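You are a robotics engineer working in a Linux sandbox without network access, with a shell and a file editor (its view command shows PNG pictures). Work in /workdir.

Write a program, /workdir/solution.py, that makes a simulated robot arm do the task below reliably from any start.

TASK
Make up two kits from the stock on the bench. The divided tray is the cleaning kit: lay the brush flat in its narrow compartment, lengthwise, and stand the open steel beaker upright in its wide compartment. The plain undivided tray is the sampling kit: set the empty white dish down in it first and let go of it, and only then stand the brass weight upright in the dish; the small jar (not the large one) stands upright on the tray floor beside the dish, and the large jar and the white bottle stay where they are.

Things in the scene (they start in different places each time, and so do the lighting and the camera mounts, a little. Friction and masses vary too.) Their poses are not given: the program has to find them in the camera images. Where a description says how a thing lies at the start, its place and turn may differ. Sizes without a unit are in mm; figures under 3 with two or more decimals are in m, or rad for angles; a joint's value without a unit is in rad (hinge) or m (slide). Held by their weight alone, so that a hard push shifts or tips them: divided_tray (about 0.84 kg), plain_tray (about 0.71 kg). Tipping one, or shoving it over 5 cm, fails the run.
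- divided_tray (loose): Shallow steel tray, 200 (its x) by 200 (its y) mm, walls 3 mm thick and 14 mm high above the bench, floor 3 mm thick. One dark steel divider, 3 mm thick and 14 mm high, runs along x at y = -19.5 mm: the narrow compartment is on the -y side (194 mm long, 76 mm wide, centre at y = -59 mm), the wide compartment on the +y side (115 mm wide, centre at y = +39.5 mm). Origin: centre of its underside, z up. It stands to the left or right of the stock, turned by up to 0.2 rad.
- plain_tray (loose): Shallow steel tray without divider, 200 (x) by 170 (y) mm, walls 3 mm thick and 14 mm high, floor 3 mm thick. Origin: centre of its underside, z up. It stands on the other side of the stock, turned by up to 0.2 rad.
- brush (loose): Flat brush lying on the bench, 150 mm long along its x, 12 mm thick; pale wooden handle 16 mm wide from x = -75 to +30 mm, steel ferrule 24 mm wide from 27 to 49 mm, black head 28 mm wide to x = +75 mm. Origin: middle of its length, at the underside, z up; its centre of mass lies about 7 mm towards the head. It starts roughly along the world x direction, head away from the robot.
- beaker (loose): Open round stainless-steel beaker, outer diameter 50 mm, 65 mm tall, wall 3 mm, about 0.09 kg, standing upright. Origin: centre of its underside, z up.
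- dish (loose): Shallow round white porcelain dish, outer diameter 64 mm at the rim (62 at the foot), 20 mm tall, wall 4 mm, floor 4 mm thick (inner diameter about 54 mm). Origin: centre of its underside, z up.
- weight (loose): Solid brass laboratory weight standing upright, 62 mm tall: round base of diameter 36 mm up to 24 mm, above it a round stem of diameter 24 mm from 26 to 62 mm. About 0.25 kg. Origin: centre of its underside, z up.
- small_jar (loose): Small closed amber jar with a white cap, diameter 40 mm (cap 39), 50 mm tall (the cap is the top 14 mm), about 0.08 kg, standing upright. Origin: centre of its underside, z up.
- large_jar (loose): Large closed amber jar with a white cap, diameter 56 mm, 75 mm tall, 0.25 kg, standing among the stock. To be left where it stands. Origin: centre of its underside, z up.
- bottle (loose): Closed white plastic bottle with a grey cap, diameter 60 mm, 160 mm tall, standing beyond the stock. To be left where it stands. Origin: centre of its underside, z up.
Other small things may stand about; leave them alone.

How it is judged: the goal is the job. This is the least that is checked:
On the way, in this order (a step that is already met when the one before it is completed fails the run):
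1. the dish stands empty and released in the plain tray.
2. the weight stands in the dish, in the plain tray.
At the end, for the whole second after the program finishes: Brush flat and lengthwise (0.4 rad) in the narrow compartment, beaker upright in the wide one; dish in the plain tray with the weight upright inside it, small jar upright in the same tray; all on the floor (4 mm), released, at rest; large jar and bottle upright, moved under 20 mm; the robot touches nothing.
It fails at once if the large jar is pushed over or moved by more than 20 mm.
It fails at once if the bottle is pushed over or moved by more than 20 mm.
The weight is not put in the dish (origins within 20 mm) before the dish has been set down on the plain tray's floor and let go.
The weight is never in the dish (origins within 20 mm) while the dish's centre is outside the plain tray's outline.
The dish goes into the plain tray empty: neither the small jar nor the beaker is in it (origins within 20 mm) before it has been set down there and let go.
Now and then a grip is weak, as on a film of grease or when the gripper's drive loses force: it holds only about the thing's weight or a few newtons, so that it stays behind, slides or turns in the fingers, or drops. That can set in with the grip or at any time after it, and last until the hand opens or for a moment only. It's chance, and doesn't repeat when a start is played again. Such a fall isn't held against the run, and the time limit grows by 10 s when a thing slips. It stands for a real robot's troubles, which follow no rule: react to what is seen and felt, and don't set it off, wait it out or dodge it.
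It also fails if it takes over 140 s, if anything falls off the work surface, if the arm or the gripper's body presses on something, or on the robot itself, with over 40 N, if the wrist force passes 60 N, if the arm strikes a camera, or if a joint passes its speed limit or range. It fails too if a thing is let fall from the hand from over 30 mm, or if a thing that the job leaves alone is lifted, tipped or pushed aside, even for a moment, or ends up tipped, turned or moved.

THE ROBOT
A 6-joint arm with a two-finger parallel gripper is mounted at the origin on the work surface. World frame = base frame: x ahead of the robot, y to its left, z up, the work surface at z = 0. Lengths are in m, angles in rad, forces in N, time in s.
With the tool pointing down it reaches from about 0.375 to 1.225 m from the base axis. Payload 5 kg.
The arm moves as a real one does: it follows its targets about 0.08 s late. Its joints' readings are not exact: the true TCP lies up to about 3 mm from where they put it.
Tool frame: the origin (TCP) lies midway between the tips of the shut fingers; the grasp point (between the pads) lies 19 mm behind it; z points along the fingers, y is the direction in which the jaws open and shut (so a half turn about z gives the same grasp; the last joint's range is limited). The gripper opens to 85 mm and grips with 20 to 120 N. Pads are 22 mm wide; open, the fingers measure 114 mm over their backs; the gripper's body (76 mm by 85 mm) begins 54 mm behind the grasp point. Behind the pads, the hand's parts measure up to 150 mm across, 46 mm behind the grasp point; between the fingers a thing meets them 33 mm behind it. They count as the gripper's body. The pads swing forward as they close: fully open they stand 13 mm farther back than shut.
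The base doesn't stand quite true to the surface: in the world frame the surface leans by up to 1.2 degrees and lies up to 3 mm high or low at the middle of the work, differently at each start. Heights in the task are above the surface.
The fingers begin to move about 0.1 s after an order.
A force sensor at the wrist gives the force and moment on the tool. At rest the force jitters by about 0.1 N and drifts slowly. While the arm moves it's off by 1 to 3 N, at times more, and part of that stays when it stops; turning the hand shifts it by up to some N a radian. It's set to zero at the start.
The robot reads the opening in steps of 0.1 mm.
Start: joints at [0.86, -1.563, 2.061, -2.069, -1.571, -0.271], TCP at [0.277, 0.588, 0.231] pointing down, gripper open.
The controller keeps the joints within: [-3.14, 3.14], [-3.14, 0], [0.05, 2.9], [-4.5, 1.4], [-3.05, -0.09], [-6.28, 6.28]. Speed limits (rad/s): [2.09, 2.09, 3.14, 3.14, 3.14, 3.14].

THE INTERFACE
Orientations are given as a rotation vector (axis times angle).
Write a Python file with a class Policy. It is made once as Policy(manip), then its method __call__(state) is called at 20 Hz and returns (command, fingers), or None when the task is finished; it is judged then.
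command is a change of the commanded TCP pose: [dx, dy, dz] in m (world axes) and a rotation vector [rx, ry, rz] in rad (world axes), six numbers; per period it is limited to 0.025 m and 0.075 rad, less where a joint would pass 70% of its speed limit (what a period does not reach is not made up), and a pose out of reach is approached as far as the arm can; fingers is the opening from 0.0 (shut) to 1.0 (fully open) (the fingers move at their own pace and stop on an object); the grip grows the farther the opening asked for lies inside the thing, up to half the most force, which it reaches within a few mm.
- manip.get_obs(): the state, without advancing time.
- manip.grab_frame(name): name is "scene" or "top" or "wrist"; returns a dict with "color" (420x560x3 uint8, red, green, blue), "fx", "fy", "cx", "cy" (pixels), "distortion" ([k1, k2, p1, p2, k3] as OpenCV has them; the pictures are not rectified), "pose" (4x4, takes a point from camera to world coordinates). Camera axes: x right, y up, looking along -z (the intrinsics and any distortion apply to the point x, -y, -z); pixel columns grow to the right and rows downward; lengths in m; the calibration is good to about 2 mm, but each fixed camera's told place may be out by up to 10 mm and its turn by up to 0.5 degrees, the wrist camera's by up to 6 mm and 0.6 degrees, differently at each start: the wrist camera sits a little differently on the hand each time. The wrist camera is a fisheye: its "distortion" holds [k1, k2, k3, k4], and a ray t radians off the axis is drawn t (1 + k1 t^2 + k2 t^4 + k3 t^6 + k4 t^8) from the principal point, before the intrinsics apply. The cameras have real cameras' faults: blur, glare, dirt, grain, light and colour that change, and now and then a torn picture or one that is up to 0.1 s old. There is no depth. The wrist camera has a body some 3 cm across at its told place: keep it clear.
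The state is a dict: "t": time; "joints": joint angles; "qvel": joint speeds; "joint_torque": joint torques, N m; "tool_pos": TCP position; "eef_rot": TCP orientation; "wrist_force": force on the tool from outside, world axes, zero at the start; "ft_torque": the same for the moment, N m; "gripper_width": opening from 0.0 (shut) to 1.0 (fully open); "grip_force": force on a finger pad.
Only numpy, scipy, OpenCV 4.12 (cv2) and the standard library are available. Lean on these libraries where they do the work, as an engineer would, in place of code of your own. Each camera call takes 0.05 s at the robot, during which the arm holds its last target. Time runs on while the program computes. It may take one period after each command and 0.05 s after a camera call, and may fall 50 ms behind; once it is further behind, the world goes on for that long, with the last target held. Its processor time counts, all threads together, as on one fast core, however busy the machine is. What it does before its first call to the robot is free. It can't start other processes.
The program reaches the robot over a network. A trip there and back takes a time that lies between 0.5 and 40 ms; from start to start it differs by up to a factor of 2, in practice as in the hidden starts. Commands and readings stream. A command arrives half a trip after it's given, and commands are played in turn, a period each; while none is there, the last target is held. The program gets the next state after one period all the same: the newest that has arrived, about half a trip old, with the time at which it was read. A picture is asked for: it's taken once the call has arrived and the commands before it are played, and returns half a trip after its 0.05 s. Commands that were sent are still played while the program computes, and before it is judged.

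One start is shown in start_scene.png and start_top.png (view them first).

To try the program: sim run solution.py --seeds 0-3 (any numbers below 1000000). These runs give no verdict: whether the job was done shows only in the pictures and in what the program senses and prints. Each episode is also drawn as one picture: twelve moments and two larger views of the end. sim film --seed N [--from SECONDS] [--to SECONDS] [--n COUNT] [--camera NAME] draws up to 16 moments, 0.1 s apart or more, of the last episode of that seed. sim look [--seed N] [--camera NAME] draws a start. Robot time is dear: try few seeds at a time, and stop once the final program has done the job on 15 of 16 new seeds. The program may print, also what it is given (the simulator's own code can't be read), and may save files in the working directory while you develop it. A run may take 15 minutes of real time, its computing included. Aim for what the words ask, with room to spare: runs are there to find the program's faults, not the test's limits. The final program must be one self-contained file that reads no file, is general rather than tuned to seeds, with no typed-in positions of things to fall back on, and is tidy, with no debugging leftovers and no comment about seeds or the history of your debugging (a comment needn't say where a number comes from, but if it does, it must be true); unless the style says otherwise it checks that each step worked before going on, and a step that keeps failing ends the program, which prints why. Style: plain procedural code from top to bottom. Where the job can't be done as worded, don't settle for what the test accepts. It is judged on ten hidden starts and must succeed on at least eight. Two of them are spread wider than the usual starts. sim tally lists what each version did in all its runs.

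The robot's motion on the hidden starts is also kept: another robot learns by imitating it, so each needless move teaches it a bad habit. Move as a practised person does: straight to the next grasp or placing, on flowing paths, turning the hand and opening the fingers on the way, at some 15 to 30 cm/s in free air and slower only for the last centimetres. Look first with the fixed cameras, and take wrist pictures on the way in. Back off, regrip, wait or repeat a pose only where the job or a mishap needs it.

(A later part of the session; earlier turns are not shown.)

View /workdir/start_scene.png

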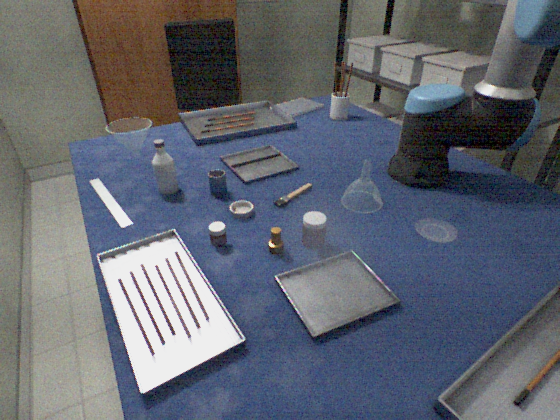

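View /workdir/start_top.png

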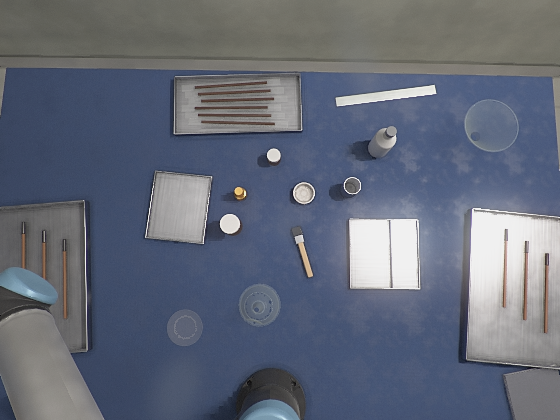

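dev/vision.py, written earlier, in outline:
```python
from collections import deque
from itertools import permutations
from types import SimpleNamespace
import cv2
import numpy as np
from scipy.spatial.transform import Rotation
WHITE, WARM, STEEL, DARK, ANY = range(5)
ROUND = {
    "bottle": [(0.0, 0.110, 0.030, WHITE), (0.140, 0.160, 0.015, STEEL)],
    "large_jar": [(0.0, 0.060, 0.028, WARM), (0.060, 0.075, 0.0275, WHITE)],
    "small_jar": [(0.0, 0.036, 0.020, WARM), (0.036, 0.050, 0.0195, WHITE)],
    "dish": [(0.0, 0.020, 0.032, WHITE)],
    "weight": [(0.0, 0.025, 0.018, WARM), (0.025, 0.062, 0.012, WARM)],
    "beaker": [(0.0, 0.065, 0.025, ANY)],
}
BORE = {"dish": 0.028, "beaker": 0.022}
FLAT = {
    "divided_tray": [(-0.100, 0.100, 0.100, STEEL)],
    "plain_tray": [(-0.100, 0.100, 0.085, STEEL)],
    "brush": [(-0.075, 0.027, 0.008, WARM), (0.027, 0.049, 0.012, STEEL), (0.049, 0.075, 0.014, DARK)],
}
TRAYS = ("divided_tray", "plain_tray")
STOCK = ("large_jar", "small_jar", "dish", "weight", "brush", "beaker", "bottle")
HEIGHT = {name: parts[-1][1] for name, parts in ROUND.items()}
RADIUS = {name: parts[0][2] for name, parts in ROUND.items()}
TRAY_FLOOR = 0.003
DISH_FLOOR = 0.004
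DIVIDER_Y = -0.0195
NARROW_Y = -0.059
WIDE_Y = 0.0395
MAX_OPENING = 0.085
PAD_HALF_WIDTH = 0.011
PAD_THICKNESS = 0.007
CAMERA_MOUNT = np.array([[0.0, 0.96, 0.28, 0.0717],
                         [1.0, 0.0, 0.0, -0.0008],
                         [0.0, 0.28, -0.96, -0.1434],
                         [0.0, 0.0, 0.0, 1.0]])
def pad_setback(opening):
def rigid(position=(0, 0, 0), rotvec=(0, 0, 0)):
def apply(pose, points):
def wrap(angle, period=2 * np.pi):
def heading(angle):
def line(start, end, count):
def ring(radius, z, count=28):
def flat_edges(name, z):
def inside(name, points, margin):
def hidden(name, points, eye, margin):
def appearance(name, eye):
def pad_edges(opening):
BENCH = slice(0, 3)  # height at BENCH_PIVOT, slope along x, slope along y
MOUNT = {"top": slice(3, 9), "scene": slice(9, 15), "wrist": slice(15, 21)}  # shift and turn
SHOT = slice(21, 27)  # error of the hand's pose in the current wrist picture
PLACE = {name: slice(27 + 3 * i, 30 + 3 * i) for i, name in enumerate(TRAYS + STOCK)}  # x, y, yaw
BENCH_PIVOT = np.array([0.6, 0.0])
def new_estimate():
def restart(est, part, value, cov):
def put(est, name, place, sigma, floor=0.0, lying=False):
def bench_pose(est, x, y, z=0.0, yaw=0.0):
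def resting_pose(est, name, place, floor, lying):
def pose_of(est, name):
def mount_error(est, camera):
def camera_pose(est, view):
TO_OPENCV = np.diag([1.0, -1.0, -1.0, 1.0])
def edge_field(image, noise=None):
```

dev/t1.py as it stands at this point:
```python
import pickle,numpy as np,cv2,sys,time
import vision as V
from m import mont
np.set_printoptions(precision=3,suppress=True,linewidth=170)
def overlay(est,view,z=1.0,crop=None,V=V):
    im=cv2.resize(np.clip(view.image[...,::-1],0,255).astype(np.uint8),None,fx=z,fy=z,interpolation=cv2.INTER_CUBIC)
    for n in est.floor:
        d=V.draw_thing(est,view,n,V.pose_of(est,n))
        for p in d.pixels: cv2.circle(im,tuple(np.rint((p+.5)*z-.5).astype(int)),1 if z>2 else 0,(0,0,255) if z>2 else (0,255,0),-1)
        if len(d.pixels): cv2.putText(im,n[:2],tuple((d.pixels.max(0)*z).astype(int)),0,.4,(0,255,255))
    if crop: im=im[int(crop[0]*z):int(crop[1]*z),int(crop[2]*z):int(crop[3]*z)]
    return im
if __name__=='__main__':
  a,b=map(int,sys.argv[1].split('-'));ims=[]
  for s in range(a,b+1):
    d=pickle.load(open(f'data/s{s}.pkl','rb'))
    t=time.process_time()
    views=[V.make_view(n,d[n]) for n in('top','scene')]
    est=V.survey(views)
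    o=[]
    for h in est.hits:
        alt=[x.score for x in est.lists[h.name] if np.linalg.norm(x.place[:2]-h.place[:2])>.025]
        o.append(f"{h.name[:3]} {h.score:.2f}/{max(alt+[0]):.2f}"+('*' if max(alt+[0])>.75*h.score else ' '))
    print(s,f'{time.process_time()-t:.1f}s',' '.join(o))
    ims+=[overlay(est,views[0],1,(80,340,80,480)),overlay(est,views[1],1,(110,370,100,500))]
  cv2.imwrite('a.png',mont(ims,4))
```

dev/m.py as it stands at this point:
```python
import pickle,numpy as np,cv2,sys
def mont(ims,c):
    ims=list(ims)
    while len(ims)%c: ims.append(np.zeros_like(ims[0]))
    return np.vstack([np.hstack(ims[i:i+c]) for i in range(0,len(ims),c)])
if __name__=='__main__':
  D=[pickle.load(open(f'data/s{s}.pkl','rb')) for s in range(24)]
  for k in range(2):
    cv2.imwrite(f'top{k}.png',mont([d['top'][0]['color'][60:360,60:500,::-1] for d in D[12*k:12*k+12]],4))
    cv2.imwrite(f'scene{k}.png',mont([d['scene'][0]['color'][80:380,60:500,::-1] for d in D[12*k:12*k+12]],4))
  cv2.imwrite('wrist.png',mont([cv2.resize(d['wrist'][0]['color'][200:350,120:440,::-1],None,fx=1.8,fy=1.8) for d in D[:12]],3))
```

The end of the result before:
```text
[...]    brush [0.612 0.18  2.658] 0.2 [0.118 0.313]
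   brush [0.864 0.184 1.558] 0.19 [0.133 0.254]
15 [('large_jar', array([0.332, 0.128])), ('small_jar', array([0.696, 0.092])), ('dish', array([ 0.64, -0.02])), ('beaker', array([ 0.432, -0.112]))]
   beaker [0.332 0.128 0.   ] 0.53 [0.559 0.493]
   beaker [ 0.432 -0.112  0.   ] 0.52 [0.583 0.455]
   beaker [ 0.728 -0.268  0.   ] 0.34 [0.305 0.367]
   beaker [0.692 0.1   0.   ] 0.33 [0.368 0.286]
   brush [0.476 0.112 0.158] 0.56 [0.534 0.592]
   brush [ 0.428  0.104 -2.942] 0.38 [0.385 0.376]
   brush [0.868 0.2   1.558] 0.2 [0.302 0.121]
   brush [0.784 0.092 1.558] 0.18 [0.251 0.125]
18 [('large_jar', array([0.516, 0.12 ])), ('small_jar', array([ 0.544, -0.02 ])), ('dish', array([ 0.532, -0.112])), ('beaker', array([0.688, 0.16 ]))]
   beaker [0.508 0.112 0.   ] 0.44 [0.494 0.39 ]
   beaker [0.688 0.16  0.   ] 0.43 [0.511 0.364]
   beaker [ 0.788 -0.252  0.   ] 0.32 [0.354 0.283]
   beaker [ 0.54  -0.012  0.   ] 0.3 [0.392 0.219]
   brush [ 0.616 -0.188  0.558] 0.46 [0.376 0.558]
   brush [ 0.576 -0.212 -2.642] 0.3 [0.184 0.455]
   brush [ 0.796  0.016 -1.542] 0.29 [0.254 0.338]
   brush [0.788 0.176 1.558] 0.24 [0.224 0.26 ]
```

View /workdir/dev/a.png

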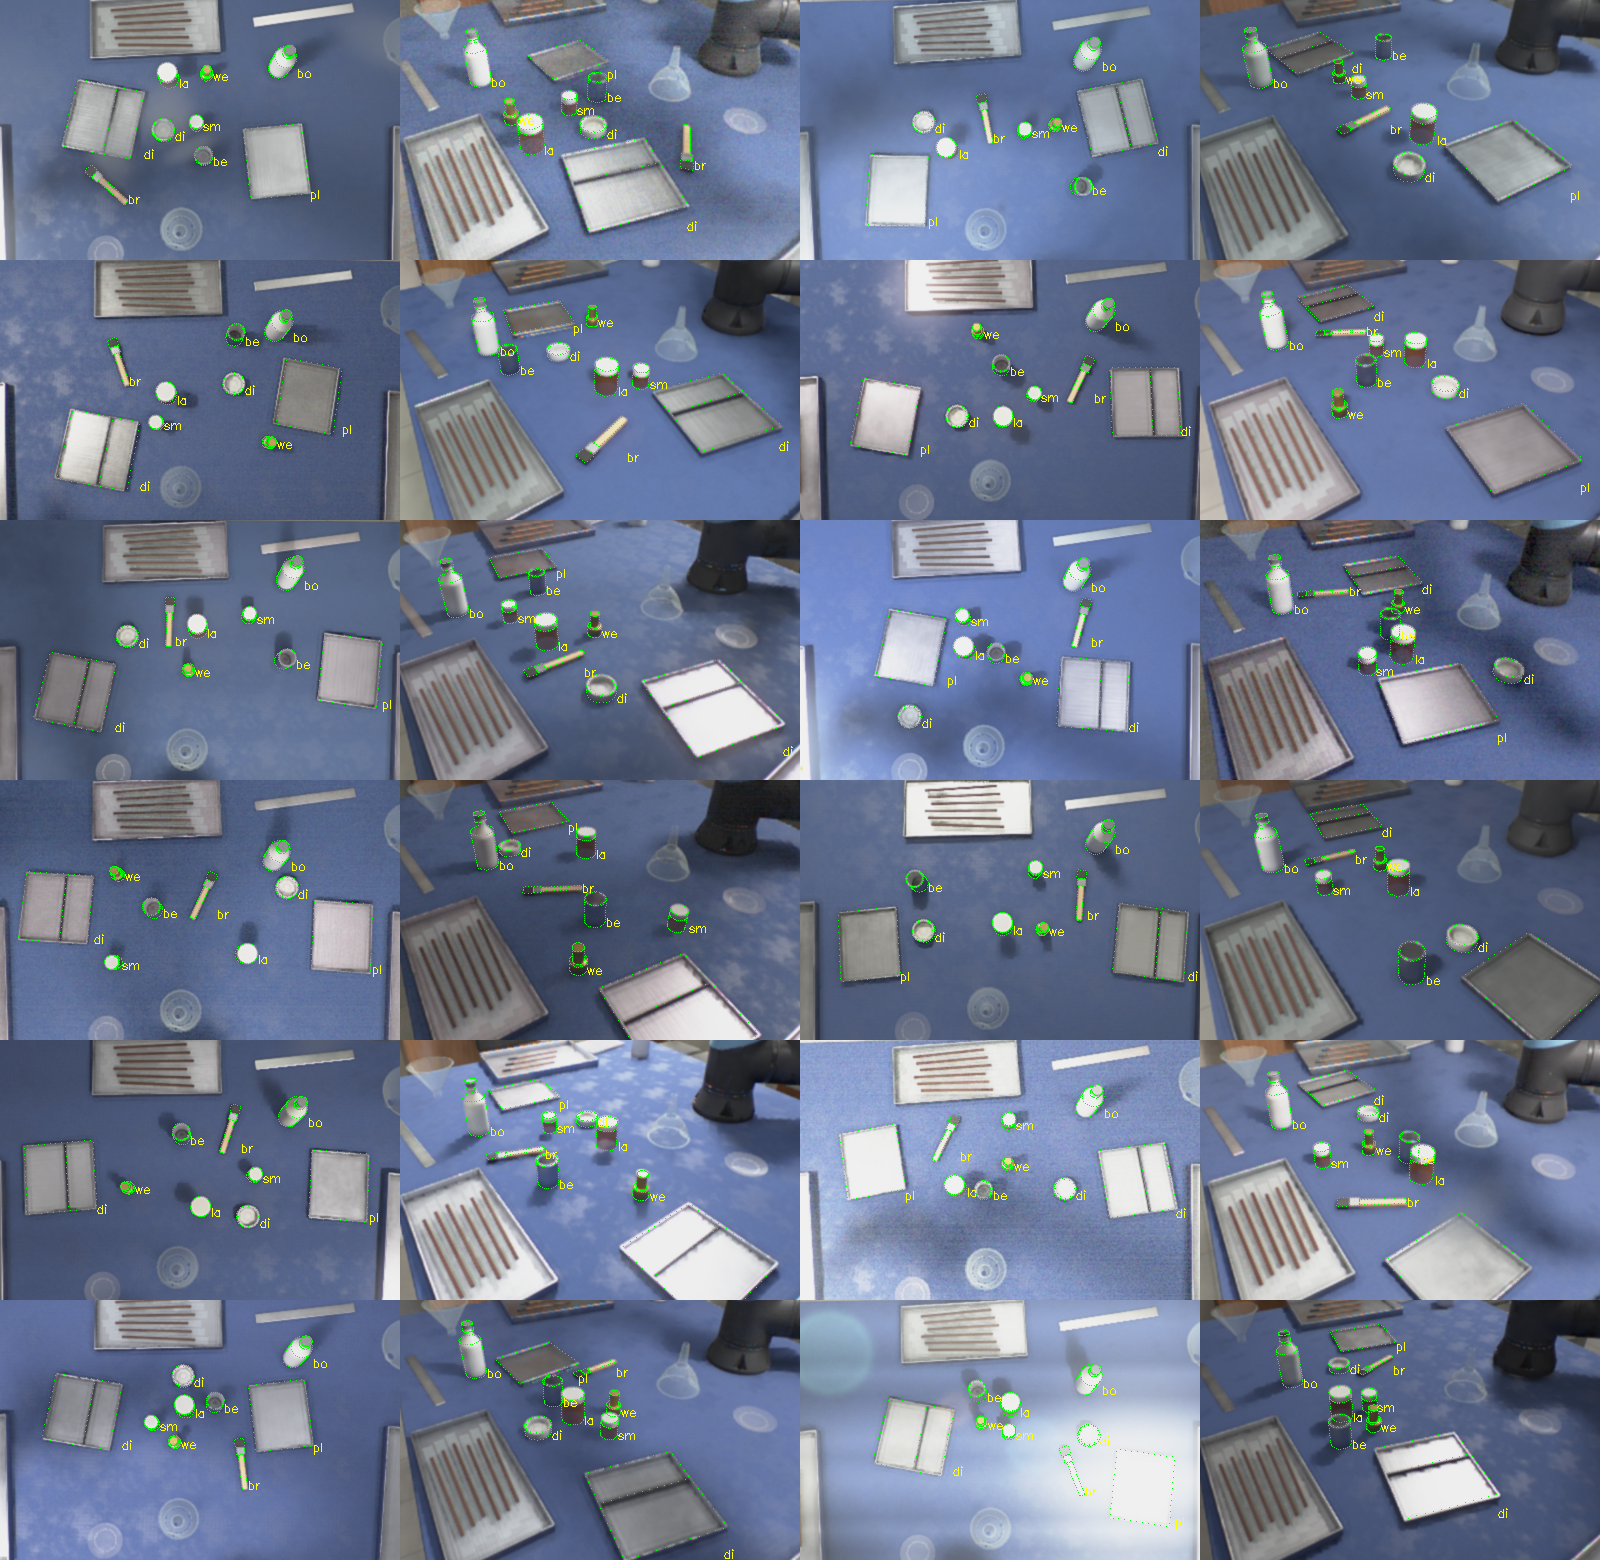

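```bash
cd /workdir/dev; export OMP_NUM_THREADS=1 OPENBLAS_NUM_THREADS=1; cat >> vision.py <<'E'


def blind_mask(est, view, opening):
    """The part of the wrist picture that the hand itself covers."""
    mask = np.zeros(view.cos2.shape, np.uint8)
    eye, tip, half = CAMERA_MOUNT @ mount_error(est, "wrist"), -pad_setback(opening), opening / 2
    for side in (-1, 1):
        corners = np.array([(0.013, half - 0.002, tip), (-0.013, half - 0.002, tip), (-0.013, half, tip - 0.04),
                            (0.013, half + 0.010, tip), (0.020, half + 0.012, tip - 0.04),
                            (0.016, half + 0.034, tip - 0.045), (0.016, 0.068, -0.095), (0.02, 0.0, -0.09)])
        pixels = project(view, eye, corners * (1, side, 1))[0]
        cv2.fillConvexPoly(mask, cv2.convexHull(pixels.astype(np.int32)), 1)
    palm_row = int(project(view, eye, np.array([(0.030, 0.0, -0.073)]))[0][0, 1])
    mask[palm_row:] = 1
    return mask


def new_shot(est, view, velocity, spin):
    """Reset the picture's own pose error, which lies mostly along the motion: it may be 0.1 s old."""
    motion = np.concatenate([velocity @ view.pose[:3, :3], spin @ view.pose[:3, :3]])
    restart(est, SHOT, 0, np.diag([0.0007 ** 2] * 3 + [0.001 ** 2] * 3) + 0.04 ** 2 * np.outer(motion, motion))
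E
cat > t2.py <<'E'
import pickle,numpy as np,cv2,sys,time
import vision as V
from t1 import overlay
from m import mont
from scipy.spatial.transform import Rotation as R
np.set_printoptions(precision=1,suppress=True,linewidth=200)
ims=[]
for s in range(4):
  log,fr=pickle.load(open(f'data/p{s}.pkl','rb'))
  for pads in (0,1):
    est=V.survey([V.make_view('top',fr[:3]),V.make_view('scene',fr[3:6])])
    x0=est.x.copy()
    for k,f in enumerate(fr[6:]):
        t=time.process_time()
        v=V.make_view('wrist',[f]); a,b=f['before'],f['after']; dt=b['t']-a['t']; w=b['gripper_width']*.085
        V.new_shot(est,v,(b['tool_pos']-a['tool_pos'])/dt,(R.from_rotvec(b['eef_rot'])*R.from_rotvec(a['eef_rot']).inv()).as_rotvec()/dt)
        ps=V.refine_mount(est,v,w) if pads else 0
        v.blind=V.blind_mask(est,v,w)
        eye=V.camera_pose(est,v)[:3,3]
        o=[]
        for n in sorted(est.floor,key=lambda n:np.linalg.norm(est.x[V.PLACE[n]][:2]-eye[:2])):
            if n!='bottle' and np.linalg.norm(est.x[V.PLACE[n]][:2]-eye[:2])<1.2*eye[2]:
                r=V.refine_thing(est,v,n); o.append(f'{n[:3]} {r if r is None else round(float(r),2)}')
        if pads: print(f'  {k} {1000*(time.process_time()-t):.0f}ms pad {ps:.2f}',est.x[V.MOUNT['wrist']]*1000,est.x[V.SHOT][:3]*1000,est.x[:3]*1000,est.x[V.PLACE['dish']][:2]*1000,*o)
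        if pads and k in (5,9,11):
            v.image=v.image*(1-.0*v.blind[...,None])+40*v.blind[...,None]*np.array([0,1,0],np.float32)
            ims.append(overlay(est,v,2.01,(100,330,130,430)))
    print(s,'pads',pads,'mount',est.x[V.MOUNT['wrist']]*1000,'sd',np.sqrt(np.diag(est.cov))[V.MOUNT['wrist']]*1000,'bench',est.x[:3]*1000,np.sqrt(np.diag(est.cov))[:3]*1000,'dish',est.x[V.PLACE['dish']][:2]*1000,x0[V.PLACE['dish']][:2]*1000)
cv2.imwrite('a.png',mont(ims,3))
M=[]
for s in range(24):
    d=pickle.load(open(f'data/s{s}.pkl','rb')); est=V.new_estimate(); v=V.make_view('wrist',d['wrist']); V.DBG=[]
    r=[V.refine_mount(est,v,.085) for _ in range(2)]; M.append(est.x[V.MOUNT['wrist']]*1000); print(s,np.array(r)*100,V.DBG[0][3],M[-1])
print(np.mean(M,0),np.std(M,0))
E
python3 t2.py
```

View /workdir/dev/a.png

```text
0 pads 0 mount [-3.9 -0.7 -4.9 18.9 -8.2 -1.9] sd [0.7 0.9 2.1 1.5 1.7 2.3] bench [ 2.5 15.7 24. ] [2.2 2.2 2.2] dish [547.3  92.3] [545.5  92.7]
  0 10ms pad 0.55 [-3.9  3.3 -0.7  0.  -0.4 -0.7] [0. 0. 0.] [ 0.6  2.2 13.6] [545.5  92.7] bru None
  1 14ms pad 0.58 [-3.9  3.3 -1.3  0.9 -1.2 -1.9] [-0.5  0.3  0.1] [ 1.2  2.9 14.4] [544.3  91.6] bru None div 0.81
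  2 14ms pad 0.55 [-4.1  3.5 -2.2  0.6 -1.9  0.1] [ 0.2  0.1 -0.1] [ 1.8  4.7 15.7] [544.1  91.7] div 0.81 bru 0.51 dis 0.62
  3 26ms pad 0.59 [-4.4  3.2 -2.5  3.7 -4.  -0.1] [-1.2 -0.7 -0. ] [ 1.2  8.5 18.5] [545.3  92. ] div 0.66 bru 0.58 dis 0.58 lar 0.73 sma 0.69 bea 0.55 wei 0.49
  4 25ms pad 0.56 [-4.8  2.8 -2.9  7.5 -6.4  1.1] [-0.9 -0.8 -0.6] [ 2.1 10.7 20.3] [546.6  92.7] div 0.57 lar 0.76 dis 0.57 sma 0.69 bru None wei 0.69 bea 0.44
  5 25ms pad 0.52 [-4.9  2.4 -3.1 10.4 -7.3  1.3] [-0.2 -0.3 -0.4] [ 2.3 12.  20.5] [547.5  92.5] div 0.7 lar 0.76 dis 0.61 sma 0.71 wei 0.71 bru None bea 0.43
  6 24ms pad 0.54 [-5.   1.9 -3.1 13.1 -7.2  1.2] [-0.  -0.2 -0.3] [ 2.5 12.9 21.4] [547.9  92.9] div 0.74 lar 0.74 dis 0.57 sma 0.64 wei 0.71 bru None bea None
  7 23ms pad 0.61 [-4.7  1.7 -3.2 14.  -6.2  0.5] [ 0.6 -0.   0. ] [ 2.4 13.3 21.9] [547.7  93.4] dis 0.58 div 0.71 lar 0.73 sma 0.69 wei 0.7 bea None bru 0.54
  8 24ms pad 0.61 [-4.7  1.7 -3.5 14.2 -6.4 -0.7] [1.  0.5 0. ] [ 2.4 13.3 21.8] [547.3  93.6] dis 0.67 lar 0.74 sma 0.71 div 0.64 bea None wei 0.74 bru 0.55
  9 25ms pad 0.56 [-4.7  1.6 -3.6 14.4 -6.9 -1.4] [ 0.6  0.2 -0.4] [ 2.6 13.6 21.9] [547.2  93.6] dis 0.68 sma 0.74 lar 0.74 div 0.73 bea None wei None bru 0.63
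  10 26ms pad 0.71 [-4.8  1.6 -3.7 14.7 -7.3 -1.6] [ 0.6  0.1 -0.2] [ 2.6 13.7 22.2] [547.1  93.6] dis 0.67 sma 0.75 lar 0.75 div 0.71 bea None wei 0.75 bru 0.63
  11 24ms pad 0.71 [-4.8  1.6 -3.7 15.1 -7.8 -1.8] [ 0.5  0.1 -0.1] [ 2.7 13.8 22.5] [547.2  93.7] dis 0.69 sma 0.74 lar 0.75 div 0.73 bea 0.72 wei 0.77 bru 0.63
  12 30ms pad 0.65 [-4.8  1.6 -3.7 15.7 -8.2 -2.2] [ 0.4 -0.  -0.1] [ 2.7 14.2 22.8] [547.3  93.8] dis 0.69 sma 0.72 lar 0.75 div 0.73 bea 0.74 wei 0.71 bru 0.63
  13 24ms pad 0.36 [-4.8  1.5 -3.8 16.2 -8.3 -2.4] [ 0.5 -0.2  0. ] [ 2.7 14.3 23.3] [547.3  93.8] dis 0.7 sma 0.71 lar 0.75 div 0.74 bea 0.69 wei 0.74 bru 0.64
0 pads 1 mount [-4.8  1.5 -3.8 16.2 -8.3 -2.4] sd [0.3 0.3 0.4 1.4 1.5 1.3] bench [ 2.7 14.3 23.3] [0.6 2.1 2.2] dish [547.3  93.8] [545.5  92.7]
1 pads 0 mount [ 1.3  1.  -1.3  7.  -0.8 -3. ] sd [0.7 1.  2.1 1.9 1.7 2.3] bench [ -2.3 -13.8  -0.7] [2.2 2.6 2.6] dish [578.7 218.8] [580.3 224.9]
  0 14ms pad 0.55 [ 1.8  2.3 -2.2  1.3 -2.   0.5] [0. 0. 0.] [ -2.7 -11.    5. ] [580.3 224.9] pla None
  1 15ms pad 0.66 [ 1.9  1.9 -2.7  6.8 -1.2  1.2] [-3.   0.9  0.3] [ -1.9 -12.1   4.6] [579.6 223.4] pla 0.82 dis 0.64 lar None
  2 23ms pad 0.67 [ 1.7  1.9 -2.9  7.9 -2.5  0.5] [-4.6 -0.1  0.2] [ -2.7 -12.2   4.8] [580.2 221.8] pla 0.85 dis 0.64 lar 0.74 bru 0.58
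  3 21ms pad 0.61 [ 1.9  1.8 -3.1  9.3 -1.9 -1.1] [-3.6 -1.  -0.2] [ -3.3 -11.4   3.8] [579.9 220.2] dis 0.73 lar 0.75 pla 0.86 bru 0.64 sma 0.7
  4 25ms pad 0.63 [ 1.9  1.8 -3.4  9.5 -2.2 -1.6] [-2.2 -0.9 -0.4] [ -3.3 -11.2   2.9] [579.9 219.1] dis 0.75 lar 0.67 bru 0.66 pla None sma 0.72 wei 0.52
  5 27ms pad 0.64 [ 1.7  1.8 -3.2  9.4 -3.4 -0.1] [-0.3  0.1 -0.2] [ -3.2 -11.3   0.8] [580.6 217.7] dis 0.74 lar 0.7 bru 0.68 sma 0.7 pla None wei 0.57
  6 28ms pad 0.57 [ 1.8  1.8 -3.3  9.8 -3.4 -0.6] [-0.   0.1 -0.1] [ -3.2 -11.2   0.2] [580.7 217.5] dis 0.77 lar 0.7 bru 0.71 sma 0.74 pla None wei 0.57
  7 21ms pad 0.62 [ 1.7  1.8 -3.4  9.7 -3.6 -0.7] [ 0.4 -0.1 -0. ] [ -3.5 -12.1   0.5] [580.4 217.5] dis 0.78 bru 0.7 lar 0.69 sma None pla 0.76 wei None
  8 23ms pad 0.67 [ 1.9  1.9 -3.7  8.3 -2.9 -0.9] [ 0.4 -0.1  0. ] [ -3.9 -13.6   1. ] [579.8 217.8] bru 0.71 dis 0.75 lar 0.7 sma None pla 0.73 wei None
  9 21ms pad 0.65 [ 1.9  1.8 -3.8  8.4 -2.4 -1.1] [ 0.2 -0.3 -0.2] [ -4.  -13.6   1.2] [579.7 218. ] bru 0.73 lar 0.7 dis 0.7 sma None pla 0.65 wei None
  10 22ms pad 0.74 [ 2.   1.8 -3.8  8.6 -2.  -1.3] [ 0.2 -0.3 -0.1] [ -4.1 -13.7   1.3] [579.6 218.3] bru 0.73 lar 0.7 dis 0.71 sma None pla 0.65 wei None
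  11 21ms pad 0.73 [ 2.   1.9 -3.7  8.7 -1.7 -1.4] [ 0.1 -0.2 -0.1] [ -4.2 -13.6   1.4] [579.6 218.5] bru 0.74 lar 0.71 dis 0.72 sma None pla 0.66 wei None
  12 21ms pad 0.63 [ 2.   1.9 -3.7  8.7 -1.3 -1.4] [ 0.2 -0.2 -0.1] [ -4.3 -13.7   1.5] [579.6 218.6] bru 0.73 lar 0.71 dis 0.72 sma None pla 0.66 wei None
  13 21ms pad 0.34 [ 2.1  1.9 -3.7  8.9 -1.1 -1.5] [ 0.1 -0.2 -0.1] [ -4.4 -13.7   1.6] [579.5 218.7] bru 0.73 lar 0.71 dis 0.72 sma None pla 0.67 wei None
1 pads 1 mount [ 2.1  1.9 -3.7  8.9 -1.1 -1.5] sd [0.3 0.3 0.3 1.6 1.5 1.1] bench [ -4.4 -13.7   1.6] [0.7 2.6 2.5] dish [579.5 218.7] [580.3 224.9]
2 pads 0 mount [-2.6  3.5  0.4  4.4  1.5  7.2] sd [0.7 0.9 2.1 1.8 1.7 2.4] bench [-0.3 -1.5 19.2] [2.2 2.4 2.5] dish [ 566.6 -112. ] [ 572.3 -100.1]
  0 11ms pad 0.59 [-2.4  3.7 -1.8  2.9  1.2  0.1] [0. 0. 0.] [-0.8  6.7 19.4] [ 572.3 -100.1] div None
  1 10ms pad 0.56 [-3.1  3.3 -1.3  7.9 -2.6  4.2] [-7.9  2.2  1. ] [-2.2  4.7 17.5] [ 571.5 -101.1] div None bru 0.56
  2 15ms pad 0.63 [-3.   2.5 -1.5 13.5 -1.4  5.9] [-9.1 -0.1  0.3] [-1.2  3.2 15.1] [ 569.8 -101.6] div 0.72 bru 0.61 sma 0.76 lar 0.75
  3 17ms pad 0.61 [-2.5  2.7 -1.4 12.4  1.9  4.5] [-7.2 -1.9 -0.3] [-2.1  4.2 13.2] [ 569.1 -105.3] bru 0.72 div 0.72 lar 0.8 sma None dis 0.68
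  4 19ms pad 0.65 [-2.2  3.  -1.4 10.6  3.7  3.5] [-4.6 -2.1 -0.6] [-2.9  4.1 12.9] [ 567.6 -108.1] bru 0.72 lar 0.78 sma 0.7 div None dis 0.67 bea 0.54
  5 19ms pad 0.56 [-2.6  3.3 -1.5  8.4  2.1  5.5] [-0.8  0.2 -0.1] [-3.1  4.  11.5] [ 567.1 -111.7] bru 0.73 lar 0.78 sma 0.71 div None bea 0.65 dis 0.65
  6 22ms pad 0.58 [-2.5  3.3 -1.6  8.2  2.5  5.2] [-0.3  0.2  0. ] [-3.4  3.6 11.7] [ 566.8 -112. ] bru 0.69 lar 0.78 sma 0.72 div None bea 0.57 dis 0.65
  7 19ms pad 0.61 [-2.3  3.6 -1.6  6.6  3.8  4.4] [0.2 0.5 0.5] [-4.1  6.  13. ] [ 565.9 -112.3] bru 0.73 lar 0.8 sma None div 0.64 dis None bea 0.59
  8 19ms pad 0.72 [-2.3  3.5 -1.6  6.7  3.8  4.3] [0.1 0.3 0.2] [-3.9  5.8 12.9] [ 565.9 -111.9] lar 0.84 bru 0.71 sma 0.75 dis None bea None div 0.67
  9 20ms pad 0.69 [-2.5  3.6 -1.6  6.4  2.6  4.7] [-0.3  0.1 -0.4] [-3.5  4.7 13.6] [ 566.1 -112. ] lar 0.84 bru 0.68 sma 0.74 dis None bea None div 0.71
  10 19ms pad 0.76 [-2.6  3.6 -1.6  6.4  1.8  5. ] [-0.2  0.1 -0.4] [-3.1  3.9 14.3] [ 566.3 -112.1] lar 0.85 bru 0.69 sma 0.75 dis None bea None div 0.63
  11 19ms pad 0.78 [-2.7  3.7 -1.6  6.3  1.2  5.2] [-0.2  0.1 -0.4] [-2.9  3.4 15. ] [ 566.5 -112.1] lar 0.86 bru 0.71 sma 0.76 dis None bea None div 0.61
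  12 19ms pad 0.73 [-2.7  3.7 -1.6  6.3  1.   5.2] [-0.1  0.1 -0.4] [-2.7  2.7 15.6] [ 566.6 -112.1] lar 0.86 bru 0.71 sma 0.76 dis None bea None div 0.58
  13 17ms pad 0.43 [-2.6  3.8 -1.5  6.2  0.9  5.1] [-0.1  0.  -0.4] [-2.5  1.9 16.2] [ 566.7 -112.1] lar 0.85 bru 0.71 sma 0.77 dis None bea None div 0.64
2 pads 1 mount [-2.6  3.8 -1.5  6.2  0.9  5.1] sd [0.3 0.3 0.3 1.6 1.5 1.1] bench [-2.5  1.9 16.2] [0.7 2.3 2.4] dish [ 566.7 -112.1] [ 572.3 -100.1]
3 pads 0 mount [-4.  -1.4 -2.8  7.3 -7.7  0.8] sd [0.7 0.9 2.1 1.6 1.7 2.4] bench [0.3 3.7 6.2] [2.2 2.4 2.6] dish [448.5 140.8] [450.9 144.8]
  0 11ms pad 0.42 [-2.4 -0.4 -0.1 -0.4  3.7  4.7] [0. 0. 0.] [-0.8  4.  18.7] [450.9 144.8] pla None
  1 9ms pad 0.42 [-2.5 -0.3 -1.2  1.7  0.8  3. ] [-0.9  0.3  0.2] [-1.1  3.4 17.1] [449.3 144.3] pla 0.77 dis None
  2 13ms pad 0.52 [-2.6 -0.4 -1.6  3.6 -0.8  2.8] [-3.2  0.   0.1] [-0.6  4.6 17. ] [448.4 144.5] pla 0.77 dis 0.64 wei 0.45
  3 22ms pad 0.49 [-2.7 -0.2 -2.6  4.  -2.3  2.3] [-4.1 -1.2 -0.4] [-0.3  6.1 16.2] [448.5 143.4] pla 0.75 dis 0.7 wei 0.57 bea 0.52 lar None sma 0.69
  4 25ms pad 0.64 [-2.7 -0.2 -3.2  5.  -2.7  2.5] [-2.8 -1.6 -0.4] [-0.8  6.5 14.4] [448.6 142.6] wei 0.61 bea 0.63 dis 0.67 pla 0.75 lar None sma 0.76
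  5 21ms pad 0.63 [-2.9 -0.  -3.7  4.8 -3.9  3.5] [-0.4 -0.   0.1] [-1.8  7.2 13.7] [448.8 141. ] wei 0.66 bea 0.68 dis 0.66 pla 0.73 lar None sma 0.76 bru 0.57
  6 24ms pad 0.54 [-3.  -0.  -3.9  5.  -4.7  4.1] [-0.1  0.1  0. ] [-2.1  7.7 13.5] [448.8 140.5] wei 0.66 bea 0.66 dis 0.67 pla 0.8 lar None sma 0.77 bru 0.57
  7 21ms pad 0.59 [-3.  -0.1 -4.1  6.1 -5.4  3.7] [ 0.4 -0.1 -0.3] [-2.1  5.8 12. ] [448.8 140.7] wei 0.67 bea 0.67 dis 0.67 lar None pla 0.69 sma None
  8 27ms pad 0.62 [-3.1 -0.2 -4.3  6.6 -5.8  3.3] [0.3 0.1 0.2] [-2.2  5.1 10.9] [448.8 140.9] bea 0.66 wei 0.62 dis 0.68 lar None sma None pla 0.72 bru None
  9 26ms pad 0.67 [-3.2 -0.3 -4.5  7.2 -6.4  3.4] [ 0.2 -0.1 -0.3] [-2.   4.4  9.8] [449.  140.9] bea 0.65 wei 0.62 dis 0.7 lar 0.77 sma None pla 0.78 bru None
  10 21ms pad 0.67 [-3.2 -0.3 -4.6  7.7 -6.6  2.9] [ 0.2 -0.  -0.3] [-1.8  4.3  9. ] [449.1 141. ] bea 0.66 wei 0.63 dis 0.7 lar 0.76 sma None pla 0.78 bru None
  11 21ms pad 0.68 [-3.1 -0.3 -4.6  8.  -6.6  2.7] [ 0.2 -0.  -0.2] [-1.7  4.   8.4] [449.2 141.1] bea 0.64 wei 0.63 dis 0.7 lar 0.77 sma None pla 0.79 bru None
  12 22ms pad 0.69 [-3.1 -0.3 -4.5  8.2 -6.4  2.5] [ 0.2 -0.1 -0.2] [-1.7  3.6  7.9] [449.2 141.2] bea 0.64 wei 0.64 dis 0.7 lar 0.75 sma None pla 0.79 bru None
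  13 24ms pad 0.57 [-3.  -0.2 -4.5  8.3 -6.3  2.2] [ 0.2 -0.1 -0.2] [-1.6  3.3  7.4] [449.3 141.3] bea 0.64 wei 0.64 dis 0.7 lar 0.75 sma None pla 0.79 bru None
3 pads 1 mount [-3.  -0.2 -4.5  8.3 -6.3  2.2] sd [0.3 0.3 0.4 1.5 1.5 1.2] bench [-1.6  3.3  7.4] [0.7 2.3 2.5] dish [449.3 141.3] [450.9 144.8]
0 [54.6 58.9] [4 3] [-4.4  3.3 -2.   0.3 -3.   0.5]
1 [55.1 62.2] [-2  2] [ 1.7  2.3 -3.1  3.1 -2.2  1.1]
2 [58.9 56.5] [3 5] [-2.4  3.5 -2.1  4.1  1.7  1.7]
3 [41.8 41. ] [ 3 -1] [-1.9 -0.6 -0.6  0.5  5.6  4.9]
4 [41.8 42.3] [ 2 -2] [-2.4 -2.  -0.   0.5 -2.3  2. ]
5 [51.8 56.4] [ 3 -4] [-3.2 -4.7 -2.3  1.  -0.9 -1. ]
6 [37.3 37.3] [2 4] [0. 0. 0. 0. 0. 0.]
7 [41.4 49. ] [1 0] [-0.6  0.3 -2.7  2.2 -1.   4.1]
8 [52.4 60.7] [0 1] [ 0.3  1.5 -2.4  1.1  1.4  3.7]
9 [47.5 52.1] [4 0] [-3.9  0.4 -1.5  0.6  0.5 -3.6]
10 [56.4 57.9] [-2  3] [ 1.8  2.5  0.1  3.4 -1.6 -1.5]
11 [57.8 57.4] [3 5] [-3.2  3.7 -1.1  4.4  1.   1. ]
12 [42.4 46.2] [3 1] [-3.8  1.  -0.3  1.5 -1.5 -1.2]
13 [44.2 55.1] [6 0] [-4.8  0.7 -3.7  0.6  2.2  4.6]
14 [47.4 52.4] [4 4] [-3.2  2.3 -4.1  3.4 -0.8 -3.3]
15 [39.3 39.3] [-2  3] [0. 0. 0. 0. 0. 0.]
16 [44.3 45. ] [3 6] [-3.6  5.6  0.5  3.4 -2.7 -1.9]
17 [46.2 46.9] [3 0] [-3.  -0.2 -0.1  0.1  1.  -0.4]
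18 [43.2 50.4] [3 4] [-2.8  3.7 -2.5  0.4  2.5  5.3]
19 [56.7 62.6] [-1  2] [ 1.2  1.3 -2.6  4.6  1.   7.7]
20 [45.  49.4] [ 3 -1] [-2.6  0.1 -2.1 -0.2 -0.9  2.2]
21 [39.2 39.2] [ 3 -2] [0. 0. 0. 0. 0. 0.]
22 [49.  51.4] [3 2] [-2.7  1.5 -0.6  2.4 -1.2 -0.7]
23 [47.6 48.7] [5 5] [-4.9  4.4 -0.3  2.4  0.6  2.9]
[-2.   1.3 -1.4  1.7 -0.   1.2] [2.  2.2 1.3 1.6 1.9 2.8]
```

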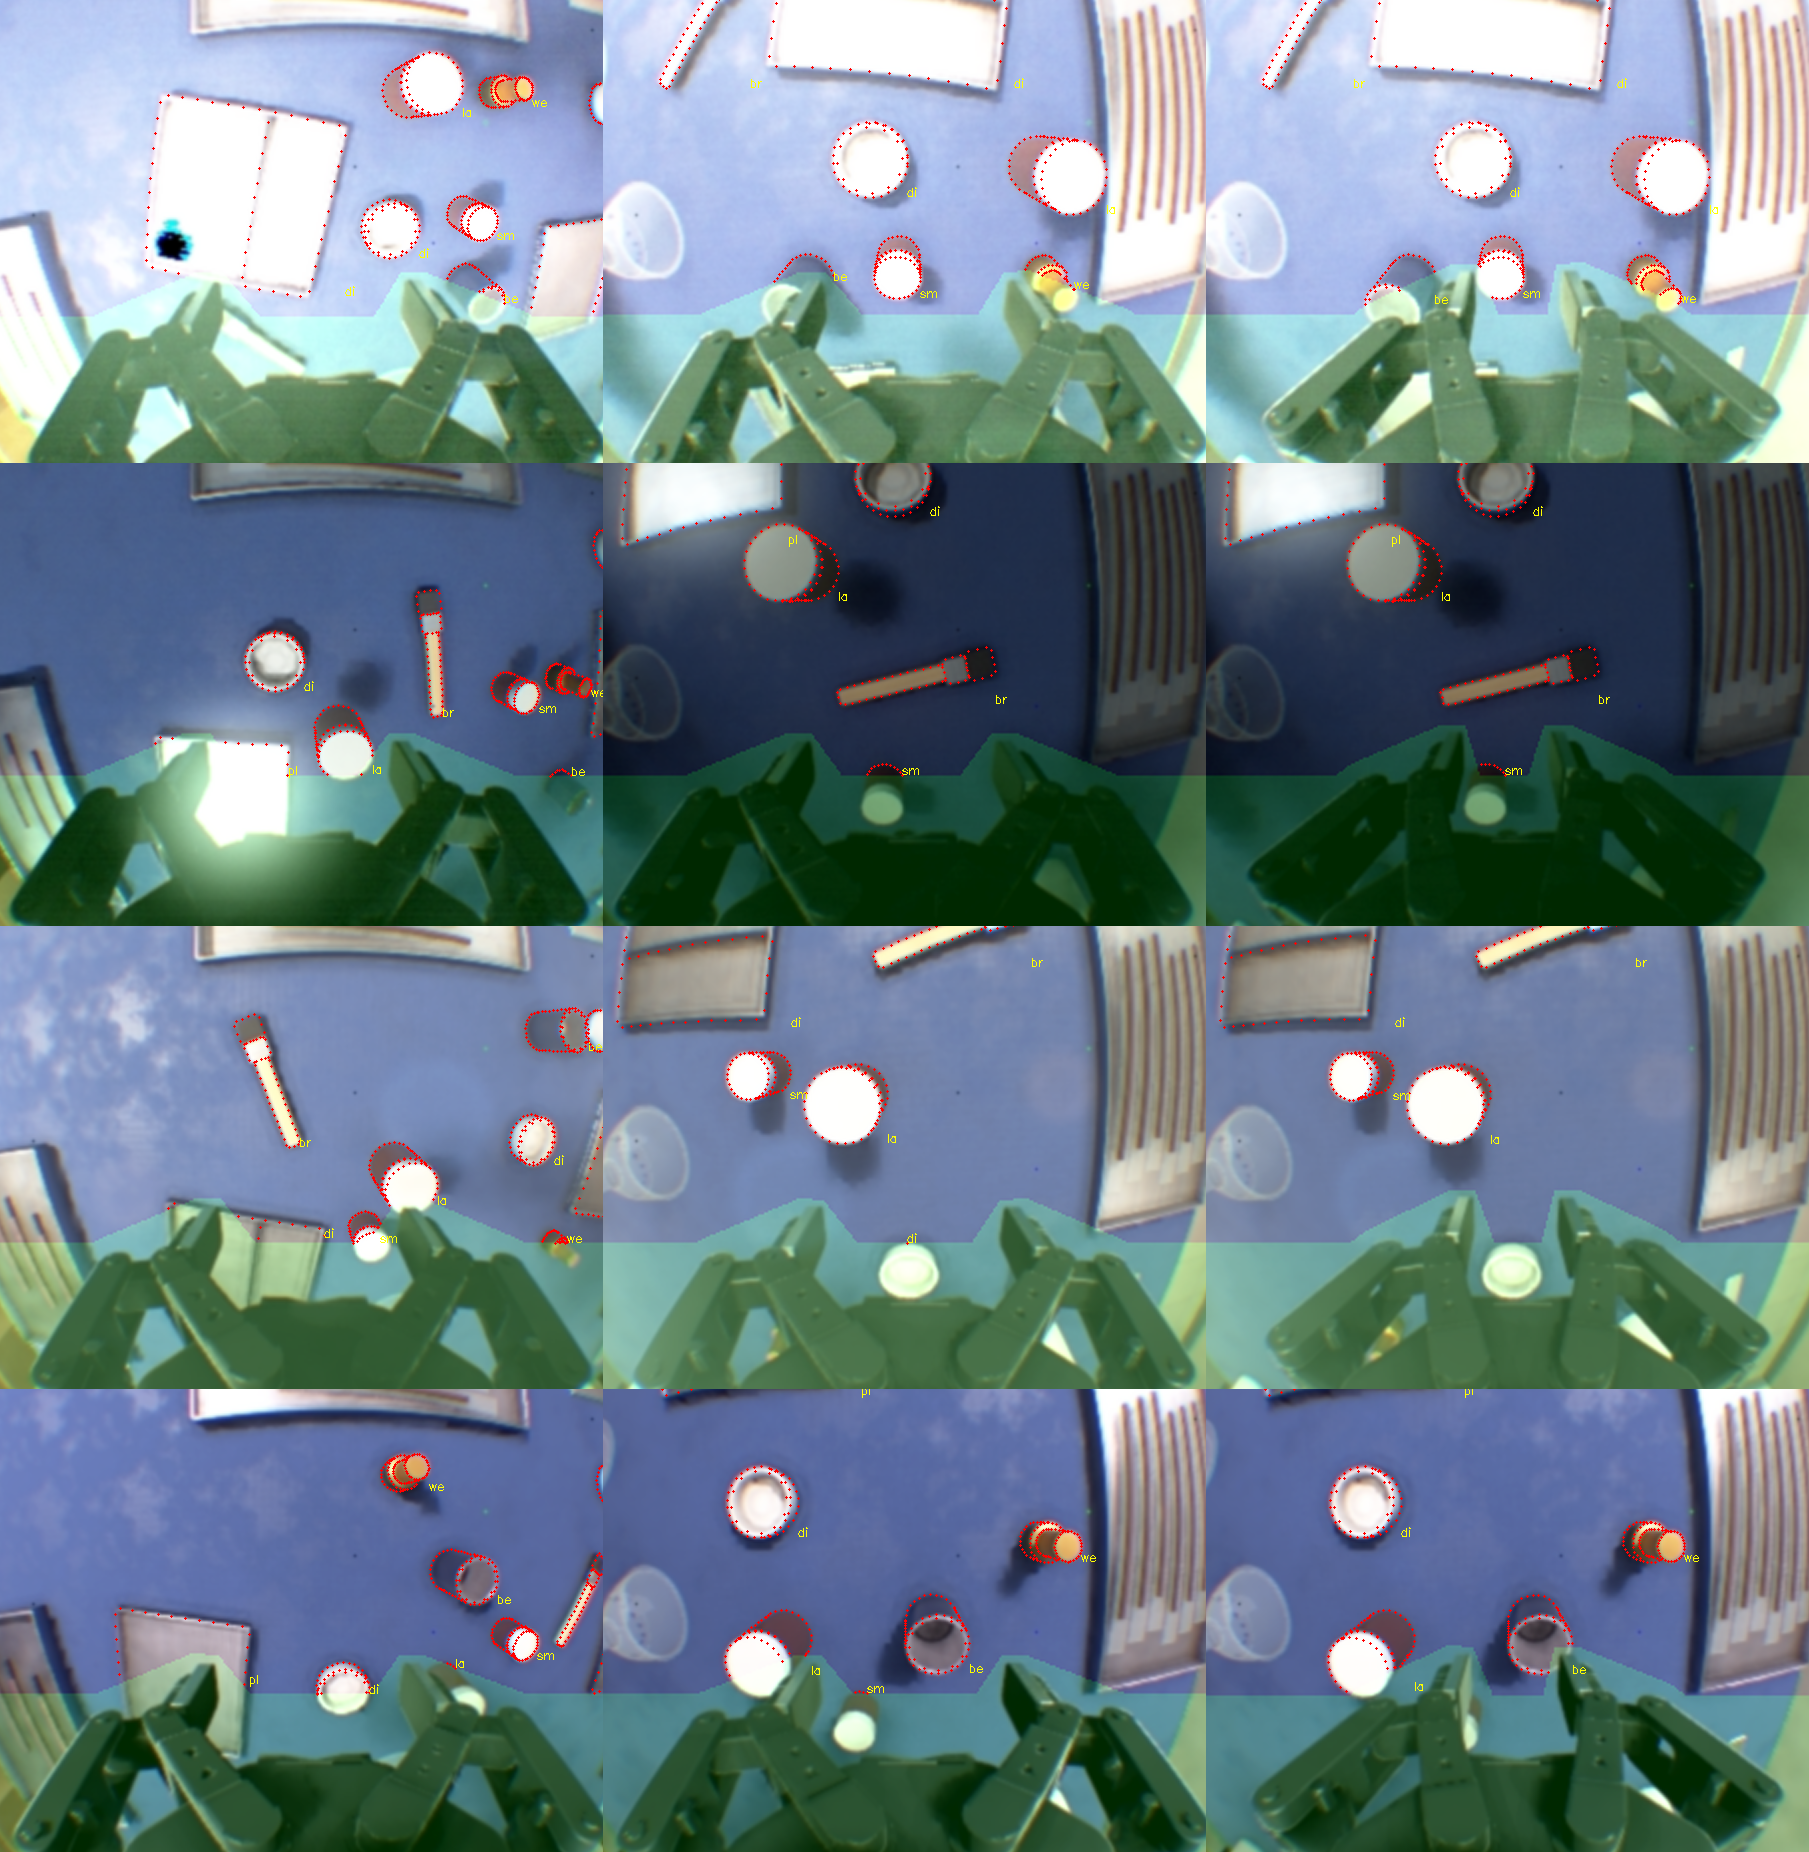

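```bash
cd /workdir/dev; export OMP_NUM_THREADS=1 OPENBLAS_NUM_THREADS=1; sed -i 's/(0.030, 0.0, -0.073)/(0.011, 0.0, -0.073)/' vision.py; cat > t3.py <<'E'
import pickle,numpy as np,cv2,sys,time
import vision as V
from vision import *
from m import mont
def paler(est,view):
    red=cv2.GaussianBlur(view.image[...,0],(0,0),0.8)
    cloth=cv2.medianBlur(cv2.resize(red,None,fx=.25,fy=.25,interpolation=cv2.INTER_AREA).astype(np.uint8),21)
    cloth=cv2.resize(cloth,red.shape[::-1]).astype(np.float32)
    return (red-cloth)/(cloth+20)
ims=[]
for s in (0,2,5,6,8,9,11,13,18):
    d=pickle.load(open(f'data/s{s}.pkl','rb'))
    views=[V.make_view(n,d[n]) for n in('top','scene')]
    est=V.survey(views)
    for v in views:
        p=paler(est,v); e=np.hypot(v.cos2,v.sin2)
        im=np.dstack([(p>.15)*255,(e>.6)*255,np.clip(p*400,0,255)]).astype(np.uint8)
        ims.append(im[60:380,80:500])
cv2.imwrite('a.png',mont(ims,4))
E
python3 t3.py
```

View /workdir/dev/a.png

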